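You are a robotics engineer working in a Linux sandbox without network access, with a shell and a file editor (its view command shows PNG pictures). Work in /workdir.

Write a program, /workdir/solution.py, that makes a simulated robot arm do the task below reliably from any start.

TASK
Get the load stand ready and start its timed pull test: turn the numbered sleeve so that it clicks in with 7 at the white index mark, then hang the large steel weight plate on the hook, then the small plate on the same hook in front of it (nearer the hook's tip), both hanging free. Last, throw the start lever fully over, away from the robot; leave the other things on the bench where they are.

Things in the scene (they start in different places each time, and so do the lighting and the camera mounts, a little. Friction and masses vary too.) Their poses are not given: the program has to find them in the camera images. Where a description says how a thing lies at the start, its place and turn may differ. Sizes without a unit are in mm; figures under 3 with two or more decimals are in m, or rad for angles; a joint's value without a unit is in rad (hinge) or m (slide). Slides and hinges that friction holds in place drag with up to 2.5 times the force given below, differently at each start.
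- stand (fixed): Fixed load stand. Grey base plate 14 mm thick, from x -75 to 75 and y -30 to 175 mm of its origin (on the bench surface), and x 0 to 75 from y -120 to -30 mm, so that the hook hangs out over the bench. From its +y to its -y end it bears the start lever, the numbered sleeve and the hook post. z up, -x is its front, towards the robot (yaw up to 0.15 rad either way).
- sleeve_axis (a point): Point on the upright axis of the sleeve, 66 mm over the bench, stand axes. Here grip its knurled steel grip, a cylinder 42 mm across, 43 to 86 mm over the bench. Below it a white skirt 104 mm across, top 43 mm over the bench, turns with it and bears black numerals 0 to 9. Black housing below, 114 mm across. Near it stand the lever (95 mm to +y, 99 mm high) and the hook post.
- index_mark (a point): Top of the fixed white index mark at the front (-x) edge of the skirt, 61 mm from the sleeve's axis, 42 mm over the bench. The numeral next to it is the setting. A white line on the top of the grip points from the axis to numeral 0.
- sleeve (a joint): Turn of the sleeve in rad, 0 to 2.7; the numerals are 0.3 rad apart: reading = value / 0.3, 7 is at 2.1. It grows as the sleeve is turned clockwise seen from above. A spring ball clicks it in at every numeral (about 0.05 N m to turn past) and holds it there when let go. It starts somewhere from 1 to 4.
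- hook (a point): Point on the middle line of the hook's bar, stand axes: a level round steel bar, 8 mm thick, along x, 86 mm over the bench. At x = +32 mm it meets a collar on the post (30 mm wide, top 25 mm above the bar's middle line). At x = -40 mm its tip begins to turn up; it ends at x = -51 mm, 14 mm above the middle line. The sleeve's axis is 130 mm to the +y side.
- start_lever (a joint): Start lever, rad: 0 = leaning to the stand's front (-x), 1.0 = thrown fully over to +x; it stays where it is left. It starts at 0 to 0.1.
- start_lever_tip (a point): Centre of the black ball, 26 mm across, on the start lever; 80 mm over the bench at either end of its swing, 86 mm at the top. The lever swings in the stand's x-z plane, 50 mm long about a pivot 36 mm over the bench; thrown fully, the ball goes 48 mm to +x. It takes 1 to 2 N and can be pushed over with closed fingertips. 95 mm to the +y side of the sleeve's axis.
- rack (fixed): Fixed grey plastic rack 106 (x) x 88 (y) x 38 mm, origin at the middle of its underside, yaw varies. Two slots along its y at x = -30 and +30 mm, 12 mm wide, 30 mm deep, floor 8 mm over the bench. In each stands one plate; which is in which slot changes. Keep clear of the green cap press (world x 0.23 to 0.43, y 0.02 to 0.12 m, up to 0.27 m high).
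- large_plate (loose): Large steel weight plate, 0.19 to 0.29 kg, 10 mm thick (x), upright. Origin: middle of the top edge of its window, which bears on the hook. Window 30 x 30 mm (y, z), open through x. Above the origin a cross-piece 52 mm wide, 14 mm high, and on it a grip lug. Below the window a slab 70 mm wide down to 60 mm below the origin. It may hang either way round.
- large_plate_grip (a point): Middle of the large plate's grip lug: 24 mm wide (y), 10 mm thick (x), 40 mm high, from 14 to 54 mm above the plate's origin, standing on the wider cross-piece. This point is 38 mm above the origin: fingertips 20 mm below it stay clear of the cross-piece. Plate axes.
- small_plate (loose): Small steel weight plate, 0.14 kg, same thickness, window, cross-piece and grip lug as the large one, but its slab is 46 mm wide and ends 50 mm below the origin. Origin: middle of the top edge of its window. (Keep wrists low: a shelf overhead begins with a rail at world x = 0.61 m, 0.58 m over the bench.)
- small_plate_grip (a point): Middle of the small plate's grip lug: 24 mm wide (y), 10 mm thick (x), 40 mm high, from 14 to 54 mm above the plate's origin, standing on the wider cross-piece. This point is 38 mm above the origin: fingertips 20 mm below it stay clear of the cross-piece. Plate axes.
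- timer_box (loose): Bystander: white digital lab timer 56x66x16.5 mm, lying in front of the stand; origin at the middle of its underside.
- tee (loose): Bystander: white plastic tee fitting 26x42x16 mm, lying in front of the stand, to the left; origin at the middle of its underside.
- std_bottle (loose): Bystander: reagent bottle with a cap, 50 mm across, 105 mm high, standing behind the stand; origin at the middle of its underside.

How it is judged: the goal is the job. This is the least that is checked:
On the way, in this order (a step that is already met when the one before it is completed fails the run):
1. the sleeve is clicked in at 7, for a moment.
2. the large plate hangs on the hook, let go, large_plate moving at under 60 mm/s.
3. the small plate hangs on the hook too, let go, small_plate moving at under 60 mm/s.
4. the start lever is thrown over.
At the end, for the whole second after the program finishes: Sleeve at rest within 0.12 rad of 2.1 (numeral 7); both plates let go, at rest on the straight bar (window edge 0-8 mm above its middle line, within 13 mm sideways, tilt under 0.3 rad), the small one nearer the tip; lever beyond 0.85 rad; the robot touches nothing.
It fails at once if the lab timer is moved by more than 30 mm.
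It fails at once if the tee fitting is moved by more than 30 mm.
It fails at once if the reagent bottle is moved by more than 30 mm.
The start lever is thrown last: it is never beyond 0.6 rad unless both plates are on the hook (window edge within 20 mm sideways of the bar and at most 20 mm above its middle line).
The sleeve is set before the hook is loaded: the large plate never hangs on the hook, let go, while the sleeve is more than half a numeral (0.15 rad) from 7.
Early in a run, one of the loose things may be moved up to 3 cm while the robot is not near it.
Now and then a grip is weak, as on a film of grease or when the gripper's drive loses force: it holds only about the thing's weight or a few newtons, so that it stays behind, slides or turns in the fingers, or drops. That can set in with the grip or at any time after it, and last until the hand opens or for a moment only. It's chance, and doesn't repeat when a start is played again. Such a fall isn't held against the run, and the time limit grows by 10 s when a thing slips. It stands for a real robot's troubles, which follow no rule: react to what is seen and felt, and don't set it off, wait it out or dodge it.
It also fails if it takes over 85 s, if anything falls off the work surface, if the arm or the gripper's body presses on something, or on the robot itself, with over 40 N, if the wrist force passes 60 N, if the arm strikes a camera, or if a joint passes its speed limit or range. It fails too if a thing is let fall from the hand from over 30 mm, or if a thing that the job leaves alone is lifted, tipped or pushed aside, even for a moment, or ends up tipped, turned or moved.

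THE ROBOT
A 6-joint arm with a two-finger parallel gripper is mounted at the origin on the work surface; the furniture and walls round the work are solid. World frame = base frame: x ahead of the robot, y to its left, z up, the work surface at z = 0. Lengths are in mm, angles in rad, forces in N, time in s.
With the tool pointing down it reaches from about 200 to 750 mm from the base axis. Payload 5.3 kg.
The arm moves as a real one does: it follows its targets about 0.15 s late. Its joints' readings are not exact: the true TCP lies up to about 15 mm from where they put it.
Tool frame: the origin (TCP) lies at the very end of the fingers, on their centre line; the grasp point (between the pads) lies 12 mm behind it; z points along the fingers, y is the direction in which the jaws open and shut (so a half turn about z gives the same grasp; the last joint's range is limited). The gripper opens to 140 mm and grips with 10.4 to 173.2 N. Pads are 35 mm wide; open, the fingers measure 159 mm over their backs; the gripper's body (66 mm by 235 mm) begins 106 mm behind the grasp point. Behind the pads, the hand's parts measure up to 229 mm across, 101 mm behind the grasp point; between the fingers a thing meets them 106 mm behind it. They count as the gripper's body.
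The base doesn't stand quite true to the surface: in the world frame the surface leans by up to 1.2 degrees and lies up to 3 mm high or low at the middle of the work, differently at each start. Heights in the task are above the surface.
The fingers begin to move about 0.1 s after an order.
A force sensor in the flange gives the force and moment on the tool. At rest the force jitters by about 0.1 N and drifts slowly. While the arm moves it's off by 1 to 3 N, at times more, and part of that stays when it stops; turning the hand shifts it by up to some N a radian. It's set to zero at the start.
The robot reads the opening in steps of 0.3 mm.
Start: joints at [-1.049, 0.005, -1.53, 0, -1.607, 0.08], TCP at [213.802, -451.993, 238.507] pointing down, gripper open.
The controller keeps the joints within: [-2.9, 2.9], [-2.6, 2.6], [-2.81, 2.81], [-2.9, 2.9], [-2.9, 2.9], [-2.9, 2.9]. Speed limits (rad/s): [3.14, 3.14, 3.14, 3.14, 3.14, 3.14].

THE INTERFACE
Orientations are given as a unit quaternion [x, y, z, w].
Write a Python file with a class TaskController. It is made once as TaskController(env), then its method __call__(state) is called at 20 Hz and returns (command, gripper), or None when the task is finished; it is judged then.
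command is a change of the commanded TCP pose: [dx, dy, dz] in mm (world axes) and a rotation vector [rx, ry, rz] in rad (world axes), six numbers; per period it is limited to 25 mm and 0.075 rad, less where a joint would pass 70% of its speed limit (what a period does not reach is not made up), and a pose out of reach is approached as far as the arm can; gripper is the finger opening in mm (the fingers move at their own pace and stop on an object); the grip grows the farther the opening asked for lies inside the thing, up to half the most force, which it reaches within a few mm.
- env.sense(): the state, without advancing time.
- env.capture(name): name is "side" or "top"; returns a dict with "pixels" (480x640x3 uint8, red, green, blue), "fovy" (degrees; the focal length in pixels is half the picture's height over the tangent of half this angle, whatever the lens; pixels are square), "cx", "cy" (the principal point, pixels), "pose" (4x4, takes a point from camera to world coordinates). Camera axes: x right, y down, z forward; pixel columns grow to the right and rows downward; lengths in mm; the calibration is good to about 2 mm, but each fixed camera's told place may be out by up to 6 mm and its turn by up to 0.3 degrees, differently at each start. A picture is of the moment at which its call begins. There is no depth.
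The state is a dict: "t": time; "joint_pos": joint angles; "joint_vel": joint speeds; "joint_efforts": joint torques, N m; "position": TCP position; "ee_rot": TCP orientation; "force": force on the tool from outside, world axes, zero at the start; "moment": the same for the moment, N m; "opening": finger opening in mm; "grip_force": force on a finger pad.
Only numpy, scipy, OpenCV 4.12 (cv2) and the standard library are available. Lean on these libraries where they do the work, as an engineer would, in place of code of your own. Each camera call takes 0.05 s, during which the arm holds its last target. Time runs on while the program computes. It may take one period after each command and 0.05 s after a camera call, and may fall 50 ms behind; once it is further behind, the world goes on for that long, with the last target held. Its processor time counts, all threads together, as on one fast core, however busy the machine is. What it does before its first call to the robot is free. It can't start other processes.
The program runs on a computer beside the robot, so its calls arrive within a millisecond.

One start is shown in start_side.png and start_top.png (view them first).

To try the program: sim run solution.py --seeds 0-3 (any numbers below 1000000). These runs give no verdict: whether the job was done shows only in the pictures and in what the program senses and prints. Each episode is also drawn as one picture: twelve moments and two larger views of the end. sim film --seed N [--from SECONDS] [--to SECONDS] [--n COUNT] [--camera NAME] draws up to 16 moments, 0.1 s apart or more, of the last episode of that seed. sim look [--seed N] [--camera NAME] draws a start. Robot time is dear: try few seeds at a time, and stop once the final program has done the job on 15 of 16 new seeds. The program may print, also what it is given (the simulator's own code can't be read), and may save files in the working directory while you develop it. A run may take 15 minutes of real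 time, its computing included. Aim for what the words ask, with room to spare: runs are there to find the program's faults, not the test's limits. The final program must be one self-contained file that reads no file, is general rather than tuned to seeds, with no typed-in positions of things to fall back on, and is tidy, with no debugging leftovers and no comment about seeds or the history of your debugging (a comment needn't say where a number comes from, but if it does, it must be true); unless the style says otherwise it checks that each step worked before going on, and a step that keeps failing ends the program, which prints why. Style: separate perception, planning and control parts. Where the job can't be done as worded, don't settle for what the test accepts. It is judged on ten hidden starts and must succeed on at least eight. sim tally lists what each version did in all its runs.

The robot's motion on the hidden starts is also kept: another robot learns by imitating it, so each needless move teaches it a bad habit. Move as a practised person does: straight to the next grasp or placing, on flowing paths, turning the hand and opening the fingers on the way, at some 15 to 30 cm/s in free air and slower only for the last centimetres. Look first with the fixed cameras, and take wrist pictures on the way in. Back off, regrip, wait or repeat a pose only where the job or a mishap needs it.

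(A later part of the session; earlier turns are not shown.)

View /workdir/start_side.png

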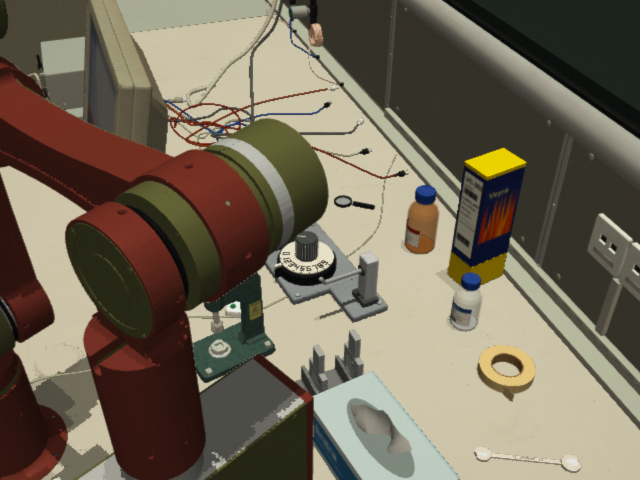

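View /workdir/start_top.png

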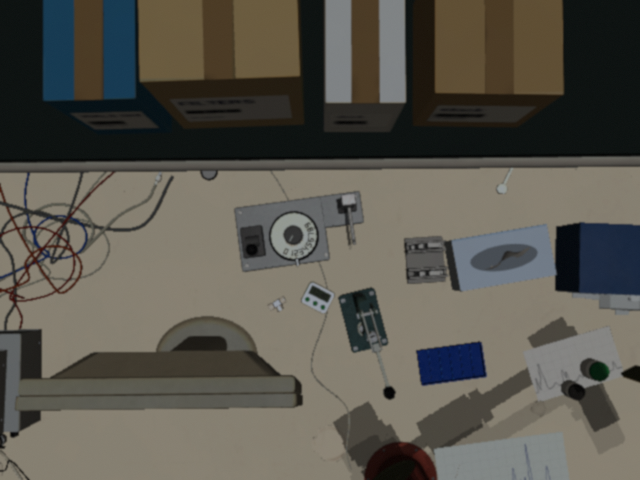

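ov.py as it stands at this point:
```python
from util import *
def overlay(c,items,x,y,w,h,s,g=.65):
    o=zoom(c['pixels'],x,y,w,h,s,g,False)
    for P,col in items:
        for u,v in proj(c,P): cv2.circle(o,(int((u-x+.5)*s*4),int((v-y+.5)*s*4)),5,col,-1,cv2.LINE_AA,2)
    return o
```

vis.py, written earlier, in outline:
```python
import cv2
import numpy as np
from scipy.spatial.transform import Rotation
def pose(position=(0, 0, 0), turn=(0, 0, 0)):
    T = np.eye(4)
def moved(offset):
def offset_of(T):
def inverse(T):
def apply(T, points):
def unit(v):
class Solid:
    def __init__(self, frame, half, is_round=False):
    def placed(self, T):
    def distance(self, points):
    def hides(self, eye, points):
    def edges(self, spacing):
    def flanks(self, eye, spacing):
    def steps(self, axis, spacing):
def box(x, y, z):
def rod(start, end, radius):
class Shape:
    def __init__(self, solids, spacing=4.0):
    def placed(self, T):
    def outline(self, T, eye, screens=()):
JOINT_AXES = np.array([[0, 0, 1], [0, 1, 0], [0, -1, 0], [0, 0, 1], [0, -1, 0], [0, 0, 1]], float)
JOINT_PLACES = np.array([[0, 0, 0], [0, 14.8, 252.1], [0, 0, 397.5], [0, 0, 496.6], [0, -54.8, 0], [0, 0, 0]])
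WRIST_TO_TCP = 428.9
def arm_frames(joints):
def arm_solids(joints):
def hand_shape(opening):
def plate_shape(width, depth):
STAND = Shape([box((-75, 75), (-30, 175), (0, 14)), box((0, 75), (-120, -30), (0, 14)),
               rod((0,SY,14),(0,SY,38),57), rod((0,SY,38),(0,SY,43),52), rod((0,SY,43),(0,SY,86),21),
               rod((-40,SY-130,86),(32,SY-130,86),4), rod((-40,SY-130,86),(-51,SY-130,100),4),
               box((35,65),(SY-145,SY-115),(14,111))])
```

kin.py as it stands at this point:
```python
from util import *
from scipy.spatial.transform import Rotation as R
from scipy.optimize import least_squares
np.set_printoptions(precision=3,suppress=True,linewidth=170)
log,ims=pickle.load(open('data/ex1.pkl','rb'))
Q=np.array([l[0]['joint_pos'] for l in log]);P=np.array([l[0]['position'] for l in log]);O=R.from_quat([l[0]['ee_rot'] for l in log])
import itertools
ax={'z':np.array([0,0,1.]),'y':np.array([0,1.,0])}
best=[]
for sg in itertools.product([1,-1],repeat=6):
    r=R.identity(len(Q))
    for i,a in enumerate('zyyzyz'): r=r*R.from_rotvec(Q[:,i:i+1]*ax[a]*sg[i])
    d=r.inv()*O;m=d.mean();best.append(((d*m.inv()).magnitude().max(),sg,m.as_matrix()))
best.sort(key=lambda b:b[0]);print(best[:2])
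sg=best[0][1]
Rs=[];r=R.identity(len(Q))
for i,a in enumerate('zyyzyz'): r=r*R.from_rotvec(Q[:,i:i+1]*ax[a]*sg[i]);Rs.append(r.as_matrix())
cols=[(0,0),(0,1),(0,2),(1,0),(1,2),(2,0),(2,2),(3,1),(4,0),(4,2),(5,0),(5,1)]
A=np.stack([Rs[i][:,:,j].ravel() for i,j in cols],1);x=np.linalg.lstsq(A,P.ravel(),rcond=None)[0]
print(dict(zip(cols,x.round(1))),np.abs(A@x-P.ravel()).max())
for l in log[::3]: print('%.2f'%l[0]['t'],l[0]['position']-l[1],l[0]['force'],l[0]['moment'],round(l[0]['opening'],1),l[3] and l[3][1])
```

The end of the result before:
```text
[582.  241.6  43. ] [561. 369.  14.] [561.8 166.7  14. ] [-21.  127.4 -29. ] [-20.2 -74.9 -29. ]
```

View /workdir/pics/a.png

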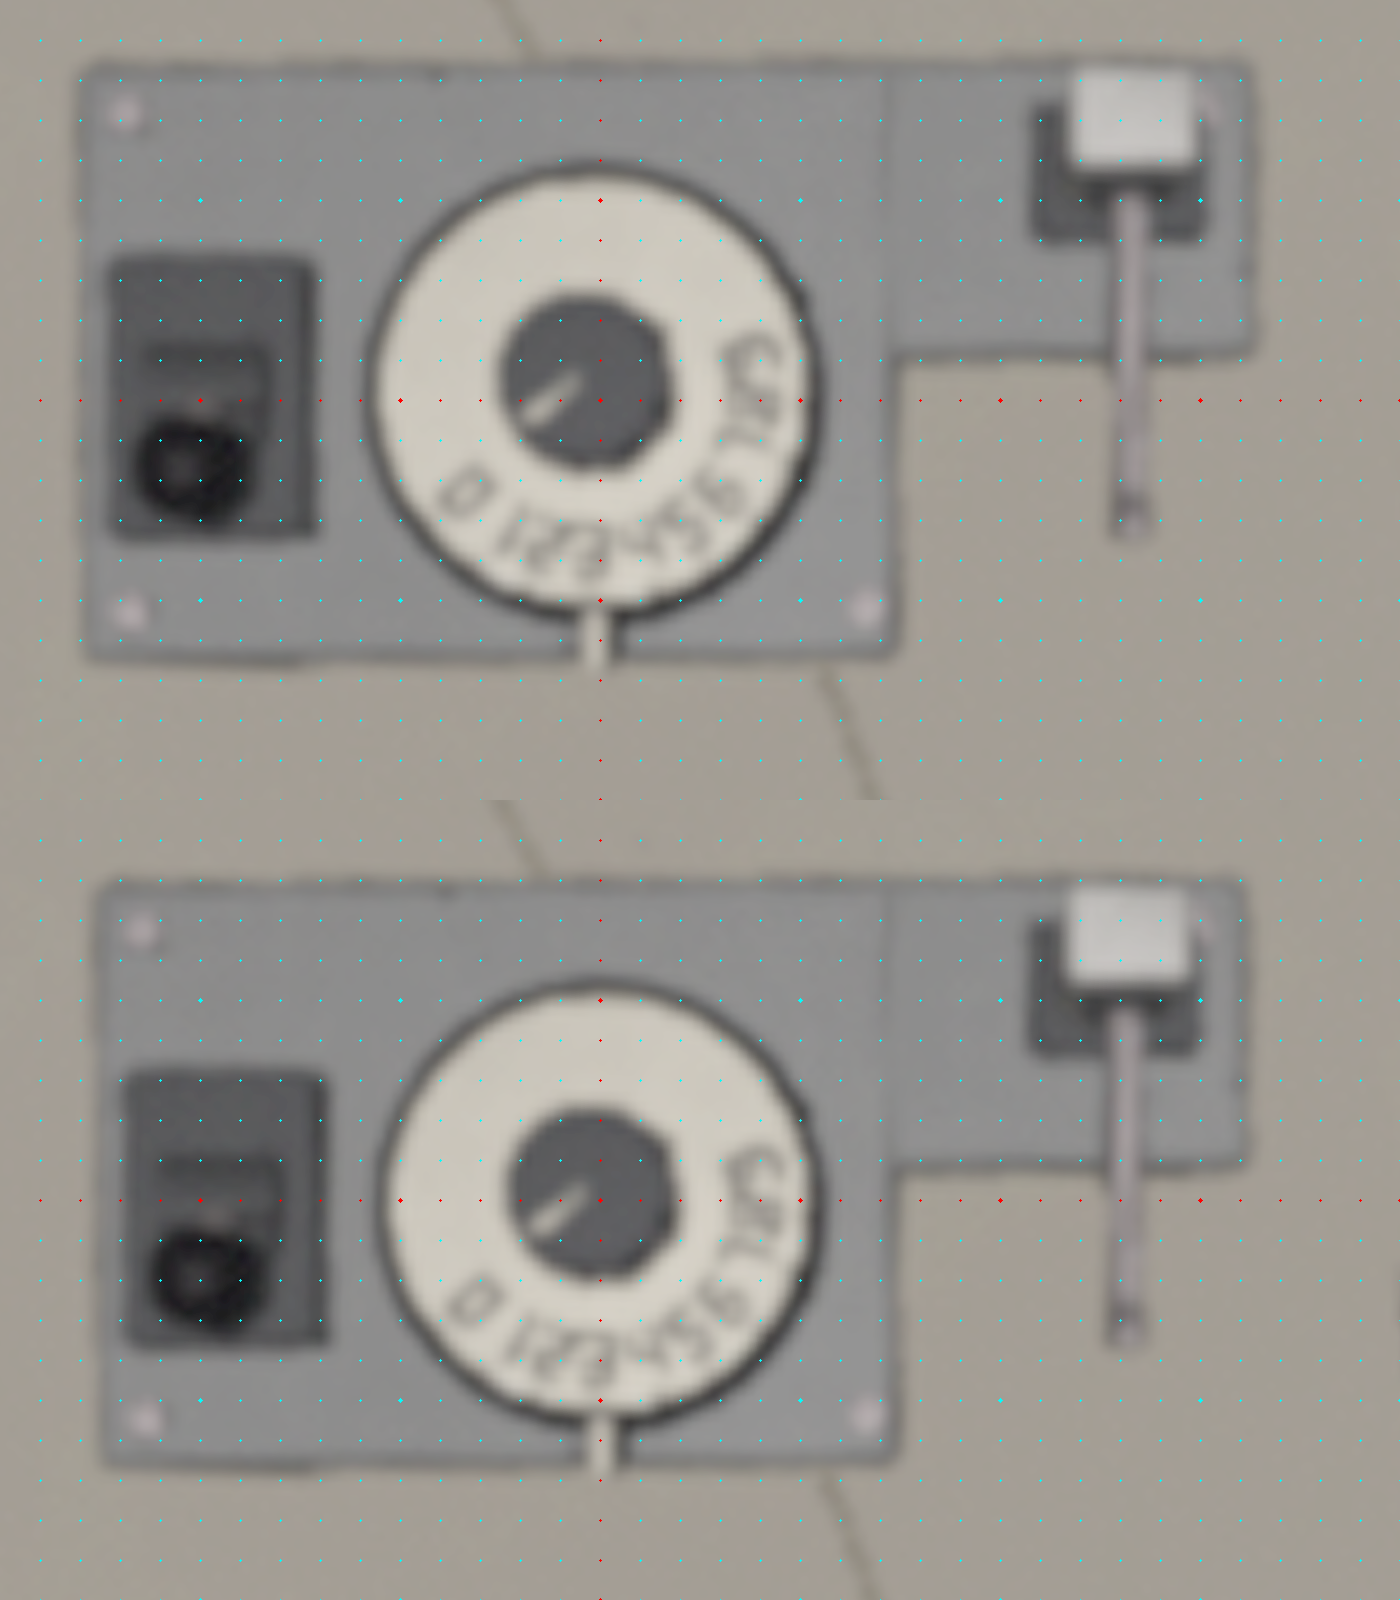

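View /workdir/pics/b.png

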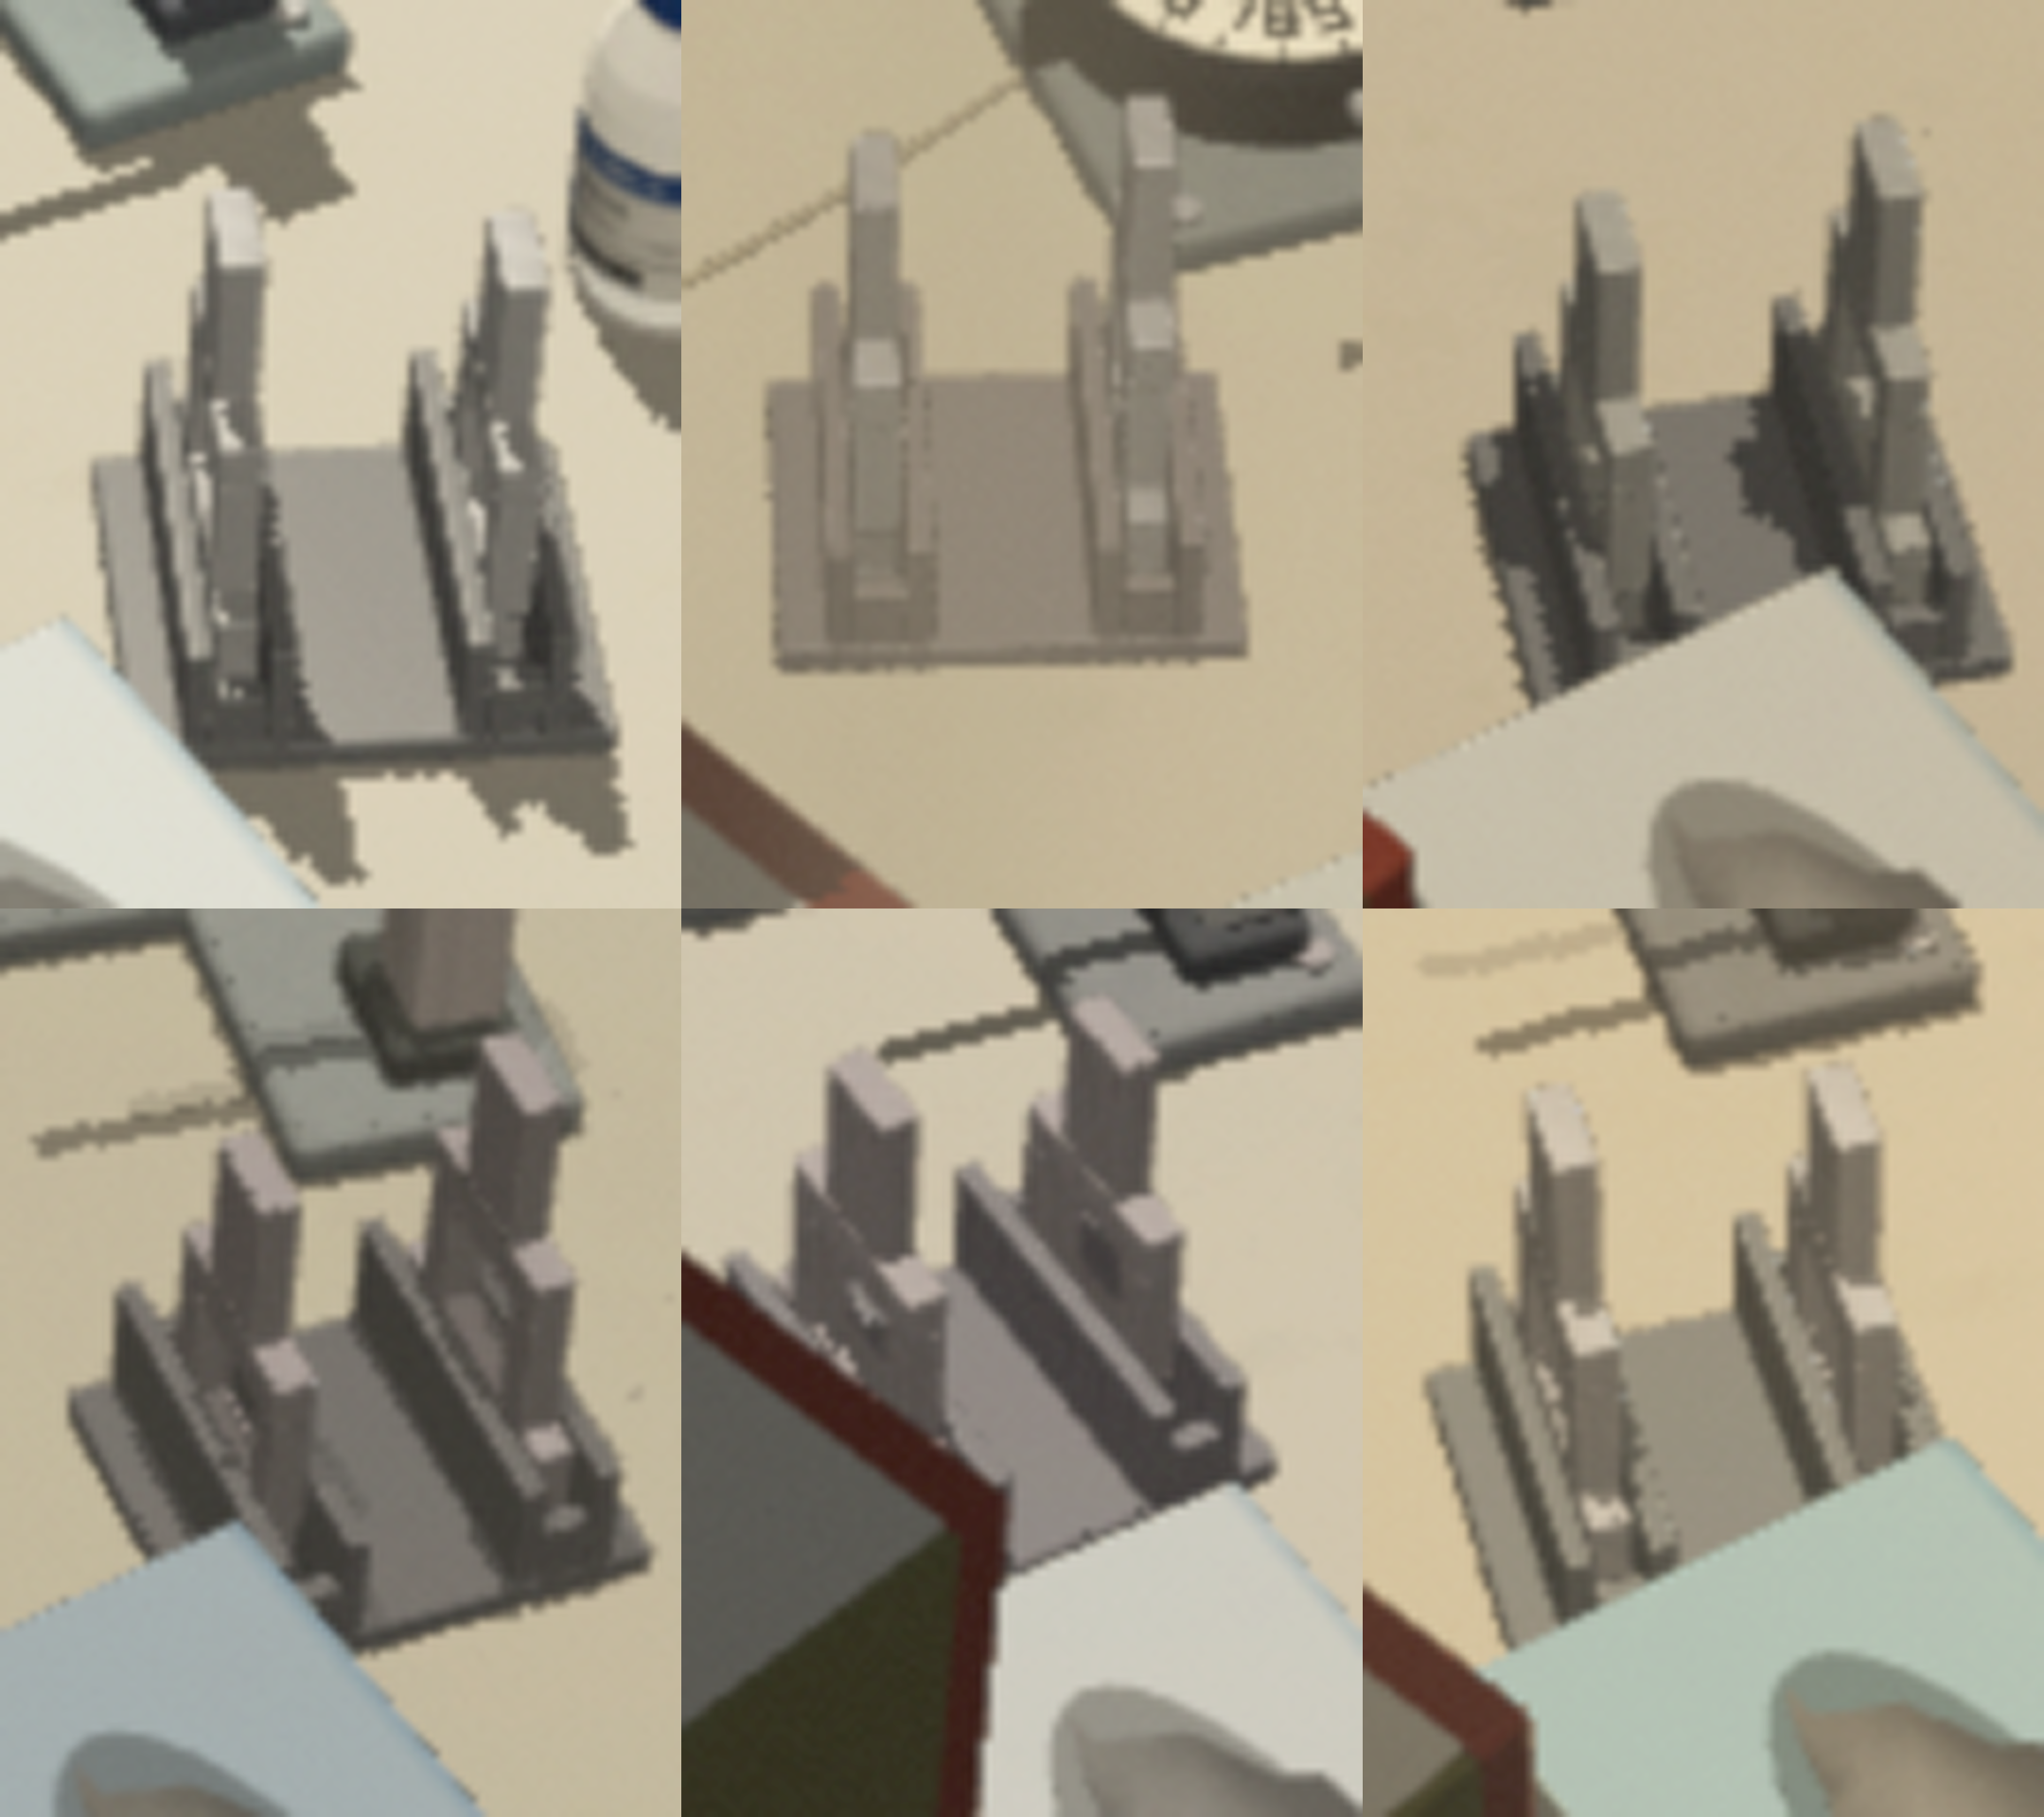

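```bash
cd /workdir; python3 - <<'E'
s=open('vis.py').read()
s=s[:s.index('SY=70')]
s+='''
SLEEVE_AT = np.array([-10.0, 45.0, 0.0])          # stand axes
HOOK_AT = np.array([0.0, -85.0, 86.0])
LEVER_PIVOT = np.array([-10.0, 140.0, 36.0])
UP = np.array([0.0, 0.0, 1.0])

STAND = Shape([box((-75, 75), (-30, 175), (0, 14)), box((0, 75), (-120, -30), (0, 14)),
               rod(SLEEVE_AT + 14 * UP, SLEEVE_AT + 40 * UP, 57),
               rod(SLEEVE_AT + 40 * UP, SLEEVE_AT + 43 * UP, 52),
               rod(SLEEVE_AT + 43 * UP, SLEEVE_AT + 86 * UP, 21),
               rod(HOOK_AT + (-40, 0, 0), HOOK_AT + (32, 0, 0), 4),
               rod(HOOK_AT + (-40, 0, 0), HOOK_AT + (-51, 0, 14), 4),
               box((35, 59), (-100, -70), (24, 111)), box((29, 65), (-107, -63), (14, 24)),
               box((-45, 25), (115, 165), (14, 36))])
RACK = Shape([box((-53, 53), (-44, 44), (0, 8))]
             + [box((slot + side * 6, slot + side * 11), (-44, 44), (8, 38)) for slot in (-30, 30) for side in (-1, 1)],
             spacing=3.0)
PLATE_DEPTH = {"large": 60.0, "small": 50.0}
PLATES = {"large": plate_shape(70, 60), "small": plate_shape(46, 50)}


class Picture:
    """One camera picture, with the arm's readings of the same moment."""

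    def __init__(self, name, shot, state):
        self.name, self.told_pose, self.state = name, np.array(shot["pose"], float), state
        self.pixels = shot["pixels"].astype(np.float32)
        self.focal = self.pixels.shape[0] / 2 / np.tan(np.radians(shot["fovy"]) / 2)
        self.centre = np.array([shot["cx"], shot["cy"]])

    def project(self, points):
        """Pixel positions of points given in camera axes."""
        return self.centre + self.focal * points[..., :2] / points[..., 2:]

    def sample(self, uv):
        uv = uv.astype(np.float32)
        return cv2.remap(self.pixels, uv[..., 0], uv[..., 1], cv2.INTER_LINEAR, borderMode=cv2.BORDER_REPLICATE)

    def edge_lines(self, T, points, along):
        """Pixel positions and normals of edge points, and the normal shift per small motion of T."""
        p = apply(T, points)
        uv = self.project(p)
        tangent = unit(self.project(apply(T, points + along)) - uv)
        normal = tangent[:, ::-1] * [-1, 1]
        pull = np.c_[normal * self.focal, -(normal * (uv - self.centre)).sum(1)] / p[:, 2:] @ T[:3, :3]
        return uv, normal, np.c_[pull, np.cross(points, pull)]

    def edge_maps(self, corner, size):
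        """Edge strength (0 to 1) in a window of the picture, for each of eight normal directions."""
        patch = cv2.getRectSubPix(self.pixels, tuple(map(int, size)), tuple(corner + (size - 1) / 2))
        patch = np.log(cv2.GaussianBlur(patch, (0, 0), 0.7) + 25)
        gx, gy = cv2.Sobel(patch, -1, 1, 0, scale=1 / 8), cv2.Sobel(patch, -1, 0, 1, scale=1 / 8)
        mean = np.full((1, 3), 1 / 3, np.float32)
        xx, xy, yy = (cv2.transform(product, mean) for product in (gx * gx, gx * gy, gy * gy))
        total = xx + yy + 0.025 ** 2
        a, b = (xx - yy) / total, 2 * xy / total
        return [np.maximum(a * float(np.cos(k * np.pi / 4)) + b * float(np.sin(k * np.pi / 4)), -0.3) for k in range(8)]

    def nearest_edges(self, uv, normal, reach):
        """Distance along each normal to the likeliest edge within reach, and that edge's strength."""
        steps = np.arange(-reach - 1, reach + 1.01, 0.5)
        line = uv[:, None] + steps[:, None] * normal[:, None]
        tangent = (normal[:, ::-1] * [-1, 1])[:, None]
        colour = (self.sample(line - tangent) + self.sample(line) + self.sample(line + tangent)) / 3
        slope = np.linalg.norm(colour[:, 2:] - colour[:, :-2], axis=2)
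        left, middle, right = slope[:, :-2], slope[:, 1:-1], slope[:, 2:]
        contrast = (middle / (colour[:, 2:-2].sum(2) / 3 + 25)) ** 2
        strength = contrast / (contrast + 0.05 ** 2) * ((middle >= left) & (middle > right))
        best = (strength * np.exp(-0.5 * (steps[2:-2] / reach) ** 2)).argmax(1)
        pick = np.arange(len(uv)), best
        fine = 0.25 * (right - left)[pick] / np.maximum((2 * middle - left - right)[pick], 1e-6)
        return steps[2:-2][best] + np.clip(fine, -0.25, 0.25), strength[pick]


def shift_scores(maps, corner, uv, normal, reach):
    """How well an outline matches the edge maps for every pixel shift up to reach (columns, rows)."""
    kinds = np.round(np.arctan2(normal[:, 1], normal[:, 0]) * 8 / np.pi).astype(int) % 8
    width, height = 2 * reach + 1
    score = np.zeros((height, width), np.float32)
    for kind, (u, v) in zip(kinds, np.round(uv - corner - reach).astype(int)):
        score += maps[kind][v:v + height, u:u + width]
    return score / len(uv)


def window(uv, reach):
    corner = np.floor(uv.min(0)) - reach - 1
    return corner, np.ceil(uv.max(0)) + reach + 2 - corner


class Fit:
    """Result of matching an outline: pose offset, its information matrix, share of edges found."""

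    def __init__(self, offset, information, quality):
        self.offset, self.information, self.quality = offset, information, quality


def fit_outline(picture, T, points, along, spread):
    """Match edge points of a thing expected at T (camera axes), with pose covariance spread."""
    uv, normal, slopes = picture.edge_lines(T, points, along)
    middle = points.mean(0)
    to_pixels = picture.edge_slopes(T, middle)
    scatter = to_pixels @ spread @ to_pixels.T + np.eye(2)
    reach = np.clip(np.ceil(3.5 * np.sqrt(np.diag(scatter))), 3, 30).astype(int)
    corner, size = window(uv, reach)
    thin = slice(None, None, len(uv) // 250 + 1)
    score = shift_scores(picture.edge_maps(corner, size), corner, uv[thin], normal[thin], reach)
    shifts = np.stack(np.meshgrid(np.arange(-reach[0], reach[0] + 1), np.arange(-reach[1], reach[1] + 1)), -1)
    score = score - 0.006 * ((shifts @ np.linalg.inv(scatter)) * shifts).sum(-1)
    shift = shifts.reshape(-1, 2)[score.argmax()]
    offset = spread @ to_pixels.T @ np.linalg.solve(scatter - 0.9 * np.eye(2), shift)
    prior = np.linalg.inv(spread)
    for reach, width in ((3, 1.5), (2.5, 1.0), (2, 0.7), (2, 0.6)):
        uv, normal, slopes = picture.edge_lines(T @ moved(offset), points, along)
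        gap, strength = picture.nearest_edges(uv, normal, reach)
        step = np.zeros(6)
        for _ in range(3):
            weight = strength / (1 + ((gap - slopes @ step) / width) ** 2) ** 2
            information = slopes.T * weight @ slopes / EDGE_NOISE ** 2
            step = np.linalg.solve(information + prior, slopes.T @ (weight * gap) / EDGE_NOISE ** 2 - prior @ offset)
        offset = offset + step
    return Fit(offset, information, float(weight.mean()))

EDGE_NOISE=1.0
def edge_slopes(self,T,point):
    p=apply(T,point)
    pull=np.c_[np.eye(2)*self.focal,self.centre-self.project(p)]/p[2]@T[:3,:3]
    return np.c_[pull,np.cross(point,pull)]
Picture.edge_slopes=edge_slopes
'''
open('vis.py','w').write(s)
E
cat > t1.py <<'E'
from ov import *
from vis import *
import time
np.set_printoptions(precision=2,suppress=True,linewidth=170)
log,ims=pickle.load(open('data/ex1.pkl','rb'))
outs={0:[],1:[]}
for tag,st,top,side in ims:
  for k,c in enumerate((top,side)):
    t0=time.time()
    pic=Picture('x',c,st);H=arm_frames(st['joint_pos'])[-1];sh=hand_shape(st['opening'])
    P,A=sh.outline(H,c['pose'][:3,3],arm_solids(st['joint_pos']))
    if len(P)<10: continue
    f=fit_outline(pic,inverse(c['pose'])@H,P,A,np.diag([8,8,8,.015,.015,.015])**2)
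    print(tag,k,len(P),H[:3,:3]@f.offset[:3],H[:3,:3]@f.offset[3:]*1000,f.quality,time.time()-t0)
    W=apply(H@moved(f.offset),P);m=proj(c,W).mean(0).astype(int)
    outs[k].append(overlay(c,[(W,(0,255,0))],min(max(m[0]-85,0),470),max(m[1]-110,0),170,220,4))
save('a',grid(outs[1][1:7],3));save('b',grid(outs[0][1:7],3))
E
python3 t1.py
```

View /workdir/pics/a.png

View /workdir/pics/b.png

```text
a 0 77 [ 2.64 -0.2   3.76] [-0.13 -6.42 -4.85] 0.7179311012426955 0.008571863174438477
a 1 160 [-3.71  2.05 -5.69] [-7.88 13.31 -7.97] 0.5670823005472482 0.006810903549194336
b 0 34 [ 0.58 -0.09  4.94] [ 4.53  1.18 -1.3 ] 0.6695793336025647 0.005087852478027344
b 1 244 [-6.48 -1.09 -0.66] [  1.5   14.56 -13.22] 0.36538926996725424 0.007781505584716797
c 0 39 [ 4.37 -1.32  0.47] [ 0.7   3.25 -1.82] 0.5959780831696384 0.005593538284301758
c 1 239 [-8.13 -7.15  7.74] [14.94  2.23 -3.72] 0.39212881884153367 0.007512092590332031
d 0 77 [ 1.2  -1.7  -3.18] [ 5.51  4.3  -0.2 ] 0.6039283314819491 0.005264759063720703
d 1 289 [-8.79 -5.63 -0.35] [-16.29  31.18 -13.49] 0.44660326506502523 0.007988452911376953
e 0 69 [ 1.95 -0.4   0.08] [ 1.05  1.23 -7.24] 0.5845368889918985 0.005593538284301758
e 1 245 [-6.34 -6.81  1.24] [-9.63 13.32 -0.9 ] 0.4362295134406582 0.007504940032958984
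f 0 169 [-0.86 -3.6  -0.11] [ -6.24   7.88 -12.95] 0.6776648975308168 0.006734371185302734
f 1 195 [-8.79 -4.08 -0.55] [ -3.24  20.64 -13.38] 0.6267402756799929 0.007229328155517578
g 0 169 [-1.23 -4.54  0.24] [ -4.68   9.94 -13.94] 0.6905477020443777 0.007322788238525391
g 1 199 [-8.57 -5.13 -1.4 ] [ -4.42  21.12 -13.23] 0.6052321262014991 0.007134199142456055
```

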